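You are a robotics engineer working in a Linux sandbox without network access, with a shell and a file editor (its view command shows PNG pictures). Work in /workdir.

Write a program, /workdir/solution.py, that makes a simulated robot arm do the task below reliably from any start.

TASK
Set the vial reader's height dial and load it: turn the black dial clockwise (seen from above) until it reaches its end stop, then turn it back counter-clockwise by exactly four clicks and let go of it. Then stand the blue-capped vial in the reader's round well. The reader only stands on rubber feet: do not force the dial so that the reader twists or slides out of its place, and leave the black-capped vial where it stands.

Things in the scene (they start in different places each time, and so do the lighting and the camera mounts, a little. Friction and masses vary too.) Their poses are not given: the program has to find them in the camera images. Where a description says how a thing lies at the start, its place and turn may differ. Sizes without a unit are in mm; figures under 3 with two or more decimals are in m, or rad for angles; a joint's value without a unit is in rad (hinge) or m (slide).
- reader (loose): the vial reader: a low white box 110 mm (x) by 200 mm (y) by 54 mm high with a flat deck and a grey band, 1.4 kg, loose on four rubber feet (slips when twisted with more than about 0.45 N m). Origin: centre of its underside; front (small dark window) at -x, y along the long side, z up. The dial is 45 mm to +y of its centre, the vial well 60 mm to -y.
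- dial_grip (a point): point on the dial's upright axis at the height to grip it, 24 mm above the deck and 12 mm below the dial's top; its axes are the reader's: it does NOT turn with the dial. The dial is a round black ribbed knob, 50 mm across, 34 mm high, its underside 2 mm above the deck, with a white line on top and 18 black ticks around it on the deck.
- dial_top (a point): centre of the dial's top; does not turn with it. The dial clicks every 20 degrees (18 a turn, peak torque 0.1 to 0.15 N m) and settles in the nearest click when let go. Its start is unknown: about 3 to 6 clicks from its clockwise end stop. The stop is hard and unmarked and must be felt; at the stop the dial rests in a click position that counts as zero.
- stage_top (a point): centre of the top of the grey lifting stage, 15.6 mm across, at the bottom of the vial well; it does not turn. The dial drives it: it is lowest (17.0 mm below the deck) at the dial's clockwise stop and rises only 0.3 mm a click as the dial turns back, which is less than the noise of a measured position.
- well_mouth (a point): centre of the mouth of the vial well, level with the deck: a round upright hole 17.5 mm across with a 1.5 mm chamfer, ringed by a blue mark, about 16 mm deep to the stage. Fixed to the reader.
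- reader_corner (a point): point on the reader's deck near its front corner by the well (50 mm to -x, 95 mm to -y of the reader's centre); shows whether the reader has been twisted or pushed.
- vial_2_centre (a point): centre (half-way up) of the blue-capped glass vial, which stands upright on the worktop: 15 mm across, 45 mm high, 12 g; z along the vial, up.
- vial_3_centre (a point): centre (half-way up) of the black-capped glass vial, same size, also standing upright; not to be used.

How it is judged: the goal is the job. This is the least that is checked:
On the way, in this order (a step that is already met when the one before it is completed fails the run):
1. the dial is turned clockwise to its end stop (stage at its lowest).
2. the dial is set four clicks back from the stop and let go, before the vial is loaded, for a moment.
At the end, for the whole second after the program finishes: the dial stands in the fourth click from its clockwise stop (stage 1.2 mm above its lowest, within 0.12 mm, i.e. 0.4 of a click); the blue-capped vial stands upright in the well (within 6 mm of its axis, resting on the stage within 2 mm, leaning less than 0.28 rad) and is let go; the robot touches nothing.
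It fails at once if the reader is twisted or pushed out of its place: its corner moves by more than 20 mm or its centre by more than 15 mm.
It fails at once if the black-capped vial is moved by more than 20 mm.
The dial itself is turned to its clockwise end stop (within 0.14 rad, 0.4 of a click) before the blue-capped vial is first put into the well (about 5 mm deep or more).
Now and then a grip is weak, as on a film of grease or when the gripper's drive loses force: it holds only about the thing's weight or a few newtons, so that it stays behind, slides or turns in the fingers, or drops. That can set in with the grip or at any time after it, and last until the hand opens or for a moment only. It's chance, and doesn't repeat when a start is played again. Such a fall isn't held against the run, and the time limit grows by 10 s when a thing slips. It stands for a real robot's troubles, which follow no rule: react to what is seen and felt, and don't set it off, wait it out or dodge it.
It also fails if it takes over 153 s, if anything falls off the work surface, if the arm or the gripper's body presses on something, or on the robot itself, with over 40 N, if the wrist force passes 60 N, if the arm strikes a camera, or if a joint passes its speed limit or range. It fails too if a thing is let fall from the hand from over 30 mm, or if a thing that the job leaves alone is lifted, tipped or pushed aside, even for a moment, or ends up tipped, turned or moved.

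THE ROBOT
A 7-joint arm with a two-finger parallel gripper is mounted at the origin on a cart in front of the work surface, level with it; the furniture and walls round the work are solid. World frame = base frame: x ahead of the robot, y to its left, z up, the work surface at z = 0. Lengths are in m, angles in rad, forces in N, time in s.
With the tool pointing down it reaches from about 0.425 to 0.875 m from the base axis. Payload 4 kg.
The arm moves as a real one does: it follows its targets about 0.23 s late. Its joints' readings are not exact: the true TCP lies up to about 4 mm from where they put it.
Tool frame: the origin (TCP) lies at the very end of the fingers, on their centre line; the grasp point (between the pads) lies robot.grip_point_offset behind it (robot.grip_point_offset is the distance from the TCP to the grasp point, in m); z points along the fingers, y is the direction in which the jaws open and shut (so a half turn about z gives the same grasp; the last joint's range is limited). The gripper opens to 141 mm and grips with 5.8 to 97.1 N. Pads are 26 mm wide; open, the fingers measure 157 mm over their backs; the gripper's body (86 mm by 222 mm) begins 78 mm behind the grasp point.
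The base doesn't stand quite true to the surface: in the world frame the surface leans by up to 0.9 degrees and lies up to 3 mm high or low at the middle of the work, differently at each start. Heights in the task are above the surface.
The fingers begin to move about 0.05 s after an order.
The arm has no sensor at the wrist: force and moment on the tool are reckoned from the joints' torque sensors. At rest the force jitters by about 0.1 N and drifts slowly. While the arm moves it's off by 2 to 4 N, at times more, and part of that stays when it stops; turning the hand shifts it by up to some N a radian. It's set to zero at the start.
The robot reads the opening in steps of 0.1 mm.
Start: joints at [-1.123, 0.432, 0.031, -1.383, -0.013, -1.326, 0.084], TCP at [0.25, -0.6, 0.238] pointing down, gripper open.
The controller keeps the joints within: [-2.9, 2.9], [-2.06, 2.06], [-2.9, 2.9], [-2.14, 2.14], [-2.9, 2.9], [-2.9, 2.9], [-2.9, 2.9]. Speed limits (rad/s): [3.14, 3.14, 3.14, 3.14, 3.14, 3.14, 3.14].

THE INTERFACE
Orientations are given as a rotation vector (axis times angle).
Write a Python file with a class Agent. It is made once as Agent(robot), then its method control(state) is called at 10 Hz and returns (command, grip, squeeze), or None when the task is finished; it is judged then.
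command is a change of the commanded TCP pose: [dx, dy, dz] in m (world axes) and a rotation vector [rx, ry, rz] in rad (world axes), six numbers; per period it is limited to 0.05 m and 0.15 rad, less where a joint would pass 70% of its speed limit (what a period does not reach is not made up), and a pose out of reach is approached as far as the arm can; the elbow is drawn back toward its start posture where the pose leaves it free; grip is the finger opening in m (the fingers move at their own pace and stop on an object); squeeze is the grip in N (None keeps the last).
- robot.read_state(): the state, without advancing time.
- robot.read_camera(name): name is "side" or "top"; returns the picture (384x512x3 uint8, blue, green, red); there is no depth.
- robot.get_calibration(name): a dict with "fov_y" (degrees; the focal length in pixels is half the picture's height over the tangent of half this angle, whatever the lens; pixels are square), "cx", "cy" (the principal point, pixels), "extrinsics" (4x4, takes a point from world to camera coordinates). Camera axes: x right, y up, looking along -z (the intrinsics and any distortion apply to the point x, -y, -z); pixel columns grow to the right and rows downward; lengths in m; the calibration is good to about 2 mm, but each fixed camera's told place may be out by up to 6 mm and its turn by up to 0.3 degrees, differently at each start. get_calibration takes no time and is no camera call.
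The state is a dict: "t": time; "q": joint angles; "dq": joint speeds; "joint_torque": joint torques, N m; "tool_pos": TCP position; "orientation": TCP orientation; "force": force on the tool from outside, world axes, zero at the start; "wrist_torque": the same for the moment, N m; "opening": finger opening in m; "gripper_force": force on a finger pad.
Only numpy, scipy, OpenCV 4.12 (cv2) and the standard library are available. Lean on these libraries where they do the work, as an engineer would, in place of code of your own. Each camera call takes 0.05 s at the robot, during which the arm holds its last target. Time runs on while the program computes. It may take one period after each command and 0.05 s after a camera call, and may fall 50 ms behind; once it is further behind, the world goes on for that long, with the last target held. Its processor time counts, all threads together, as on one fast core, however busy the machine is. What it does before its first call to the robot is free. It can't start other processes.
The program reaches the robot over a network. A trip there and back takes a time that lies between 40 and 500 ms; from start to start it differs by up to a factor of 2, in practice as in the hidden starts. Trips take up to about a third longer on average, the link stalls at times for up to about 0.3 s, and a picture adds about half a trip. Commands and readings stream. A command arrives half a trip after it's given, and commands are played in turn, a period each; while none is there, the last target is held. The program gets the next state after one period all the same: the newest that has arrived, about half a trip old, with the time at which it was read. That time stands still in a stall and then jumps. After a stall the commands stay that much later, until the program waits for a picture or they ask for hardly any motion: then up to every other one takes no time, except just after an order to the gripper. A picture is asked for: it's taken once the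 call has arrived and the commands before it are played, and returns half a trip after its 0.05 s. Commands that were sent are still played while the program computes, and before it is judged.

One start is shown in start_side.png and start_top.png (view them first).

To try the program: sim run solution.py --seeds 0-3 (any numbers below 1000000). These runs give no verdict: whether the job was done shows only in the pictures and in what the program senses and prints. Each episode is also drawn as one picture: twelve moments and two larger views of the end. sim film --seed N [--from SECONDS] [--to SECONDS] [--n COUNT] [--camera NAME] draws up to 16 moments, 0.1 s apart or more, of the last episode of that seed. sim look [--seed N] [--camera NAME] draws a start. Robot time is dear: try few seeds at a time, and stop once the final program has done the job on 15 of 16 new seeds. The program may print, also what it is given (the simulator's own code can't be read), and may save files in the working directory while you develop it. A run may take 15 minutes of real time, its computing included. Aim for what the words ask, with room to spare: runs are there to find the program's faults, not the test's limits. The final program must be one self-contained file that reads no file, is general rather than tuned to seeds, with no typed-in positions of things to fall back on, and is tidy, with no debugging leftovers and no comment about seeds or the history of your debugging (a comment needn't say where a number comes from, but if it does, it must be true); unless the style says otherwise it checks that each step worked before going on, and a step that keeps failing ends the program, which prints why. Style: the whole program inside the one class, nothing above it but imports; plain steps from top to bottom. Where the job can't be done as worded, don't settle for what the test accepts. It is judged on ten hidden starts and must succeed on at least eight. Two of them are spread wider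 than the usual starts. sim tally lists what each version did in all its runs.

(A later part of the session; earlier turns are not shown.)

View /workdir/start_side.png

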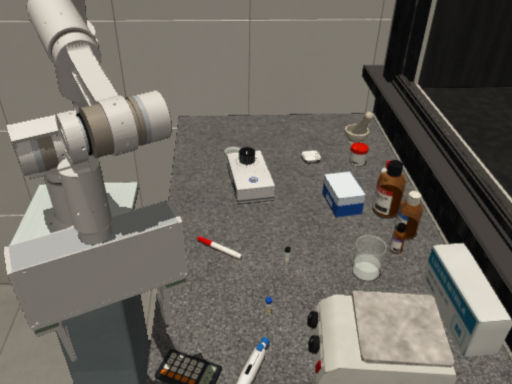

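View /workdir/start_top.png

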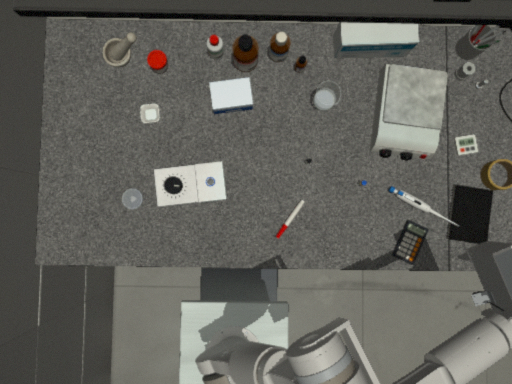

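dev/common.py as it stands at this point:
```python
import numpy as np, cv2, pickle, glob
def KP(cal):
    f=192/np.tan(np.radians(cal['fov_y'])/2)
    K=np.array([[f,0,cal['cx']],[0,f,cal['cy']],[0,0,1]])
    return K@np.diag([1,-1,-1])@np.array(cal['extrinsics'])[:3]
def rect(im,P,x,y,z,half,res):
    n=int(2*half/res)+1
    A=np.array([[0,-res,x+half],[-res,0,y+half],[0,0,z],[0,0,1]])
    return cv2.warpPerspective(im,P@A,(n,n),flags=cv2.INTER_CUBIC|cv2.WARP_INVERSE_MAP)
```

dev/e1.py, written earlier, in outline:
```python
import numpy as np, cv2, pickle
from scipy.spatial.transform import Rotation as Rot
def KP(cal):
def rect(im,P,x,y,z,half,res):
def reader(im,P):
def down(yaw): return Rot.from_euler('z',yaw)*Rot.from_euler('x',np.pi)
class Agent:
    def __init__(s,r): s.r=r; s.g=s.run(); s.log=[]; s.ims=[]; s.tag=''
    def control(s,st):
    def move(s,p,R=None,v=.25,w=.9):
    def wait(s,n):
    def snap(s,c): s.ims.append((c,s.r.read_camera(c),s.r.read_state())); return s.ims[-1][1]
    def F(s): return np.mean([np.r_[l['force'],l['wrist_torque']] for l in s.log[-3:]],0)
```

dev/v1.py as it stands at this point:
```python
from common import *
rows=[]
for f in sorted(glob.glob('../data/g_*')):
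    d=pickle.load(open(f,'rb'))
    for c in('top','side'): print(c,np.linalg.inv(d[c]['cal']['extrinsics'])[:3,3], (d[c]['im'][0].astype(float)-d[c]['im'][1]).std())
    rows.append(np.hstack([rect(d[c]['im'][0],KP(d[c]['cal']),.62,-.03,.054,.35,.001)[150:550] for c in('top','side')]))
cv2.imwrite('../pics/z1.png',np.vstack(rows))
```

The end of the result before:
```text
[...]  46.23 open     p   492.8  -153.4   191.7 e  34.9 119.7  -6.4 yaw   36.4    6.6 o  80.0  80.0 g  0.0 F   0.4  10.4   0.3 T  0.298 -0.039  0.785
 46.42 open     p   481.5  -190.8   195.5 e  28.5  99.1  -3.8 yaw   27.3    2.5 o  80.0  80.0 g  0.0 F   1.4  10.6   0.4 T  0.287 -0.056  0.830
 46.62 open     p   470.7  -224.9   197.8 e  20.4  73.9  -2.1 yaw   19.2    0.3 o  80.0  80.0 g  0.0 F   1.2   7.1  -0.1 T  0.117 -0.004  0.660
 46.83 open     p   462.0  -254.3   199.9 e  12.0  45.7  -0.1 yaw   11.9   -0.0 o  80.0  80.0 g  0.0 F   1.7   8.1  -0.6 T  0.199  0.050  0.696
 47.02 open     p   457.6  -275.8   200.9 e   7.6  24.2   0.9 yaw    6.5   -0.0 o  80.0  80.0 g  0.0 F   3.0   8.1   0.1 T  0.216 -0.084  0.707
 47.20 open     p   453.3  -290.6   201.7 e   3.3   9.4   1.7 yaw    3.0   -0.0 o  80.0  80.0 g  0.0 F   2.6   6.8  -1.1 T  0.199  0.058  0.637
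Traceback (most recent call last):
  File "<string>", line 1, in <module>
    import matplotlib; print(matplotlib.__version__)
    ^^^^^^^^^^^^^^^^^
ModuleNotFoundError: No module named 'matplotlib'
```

```bash
cd /workdir; cat > dev/graph.py <<'E'
import pickle,sys,numpy as np,cv2
from scipy.spatial.transform import Rotation as Rot
log=pickle.load(open(sys.argv[1],'rb'))[0]
a,b=map(float,sys.argv[2:4]); L=[l for l in log if a<=l['t']<=b]
yaw=lambda r: np.degrees(np.arctan2(*Rot.from_rotvec(r).as_matrix()[1::-1,0]))
t=np.array([l['t'] for l in L])
G=lambda k:np.array([l[k] for l in L])
pan=[('yaw',np.array([[yaw(l['orientation']),yaw(l['cR'])] for l in L])),('tau7,Tz',np.c_[G('joint_torque')[:,6],G('wrist_torque')[:,2]-G('wrist_torque')[0,2]]),('F',G('force')-G('force')[0]),('p-cp',(G('tool_pos')-G('cp')).clip(-.008,.008)*1e3),('p',(G('tool_pos')-np.median(G('tool_pos'),0)).clip(-.015,.015)*1e3),('open,g',np.c_[(G('opening')*1e3),G('gripper_force')])]
W,H=1600,210; out=[]
for n,v in pan:
    im=np.full((H,W,3),255,'u1'); lo,hi=v.min(),v.max()+1e-9
    X=lambda t:60+(t-a)/(b-a)*(W-70); Y=lambda y:H-10-(y-lo)/(hi-lo)*(H-20)
    for y in np.linspace(lo,hi,5): cv2.line(im,(60,int(Y(y))),(W,int(Y(y))),(220,)*3); cv2.putText(im,f'{y:.2f}',(0,int(Y(y))+4),0,.4,(0,0,0))
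    for x in np.arange(np.ceil(a),b,max(1,round((b-a)/30))): cv2.line(im,(int(X(x)),0),(int(X(x)),H),(230,)*3); cv2.putText(im,f'{x:.0f}',(int(X(x)),H-2),0,.35,(0,0,0))
    for k in range(v.shape[1]): cv2.polylines(im,[np.c_[X(t),Y(v[:,k])].astype('i4')],0,[(0,0,220),(0,150,0),(220,0,0)][k],1,cv2.LINE_AA)
    cv2.putText(im,n,(70,18),0,.6,(0,0,0)); out.append(im)
cv2.imwrite('/workdir/pics/g.png',np.vstack(out))
E
python3 dev/graph.py data/e1.pkl 20 48
cat > dev/v2.py <<'E'
from common import *
log,ims,P=pickle.load(open('../data/e1.pkl','rb'))
o=[cv2.resize(im[100:220,220:340] if c=='side' else im[90:210,120:240],None,fx=4,fy=4,interpolation=cv2.INTER_CUBIC) for c,im,s in ims]
cv2.imwrite('../pics/z1.png',np.vstack([np.hstack(o[i:i+3]) for i in (0,3,6)]))
from e1 import reader
for k in (0,7): print(reader(ims[k][1],P['top']))
E
cd dev; python3 v2.py
```

View /workdir/pics/g.png

View /workdir/pics/z1.png

View /workdir/pics/film_5_1.png

```text
(array([0.60159476, 0.14055432]), np.float64(0.17722538106150298))
(array([0.59921719, 0.14062036]), np.float64(0.18852380869665053))
```

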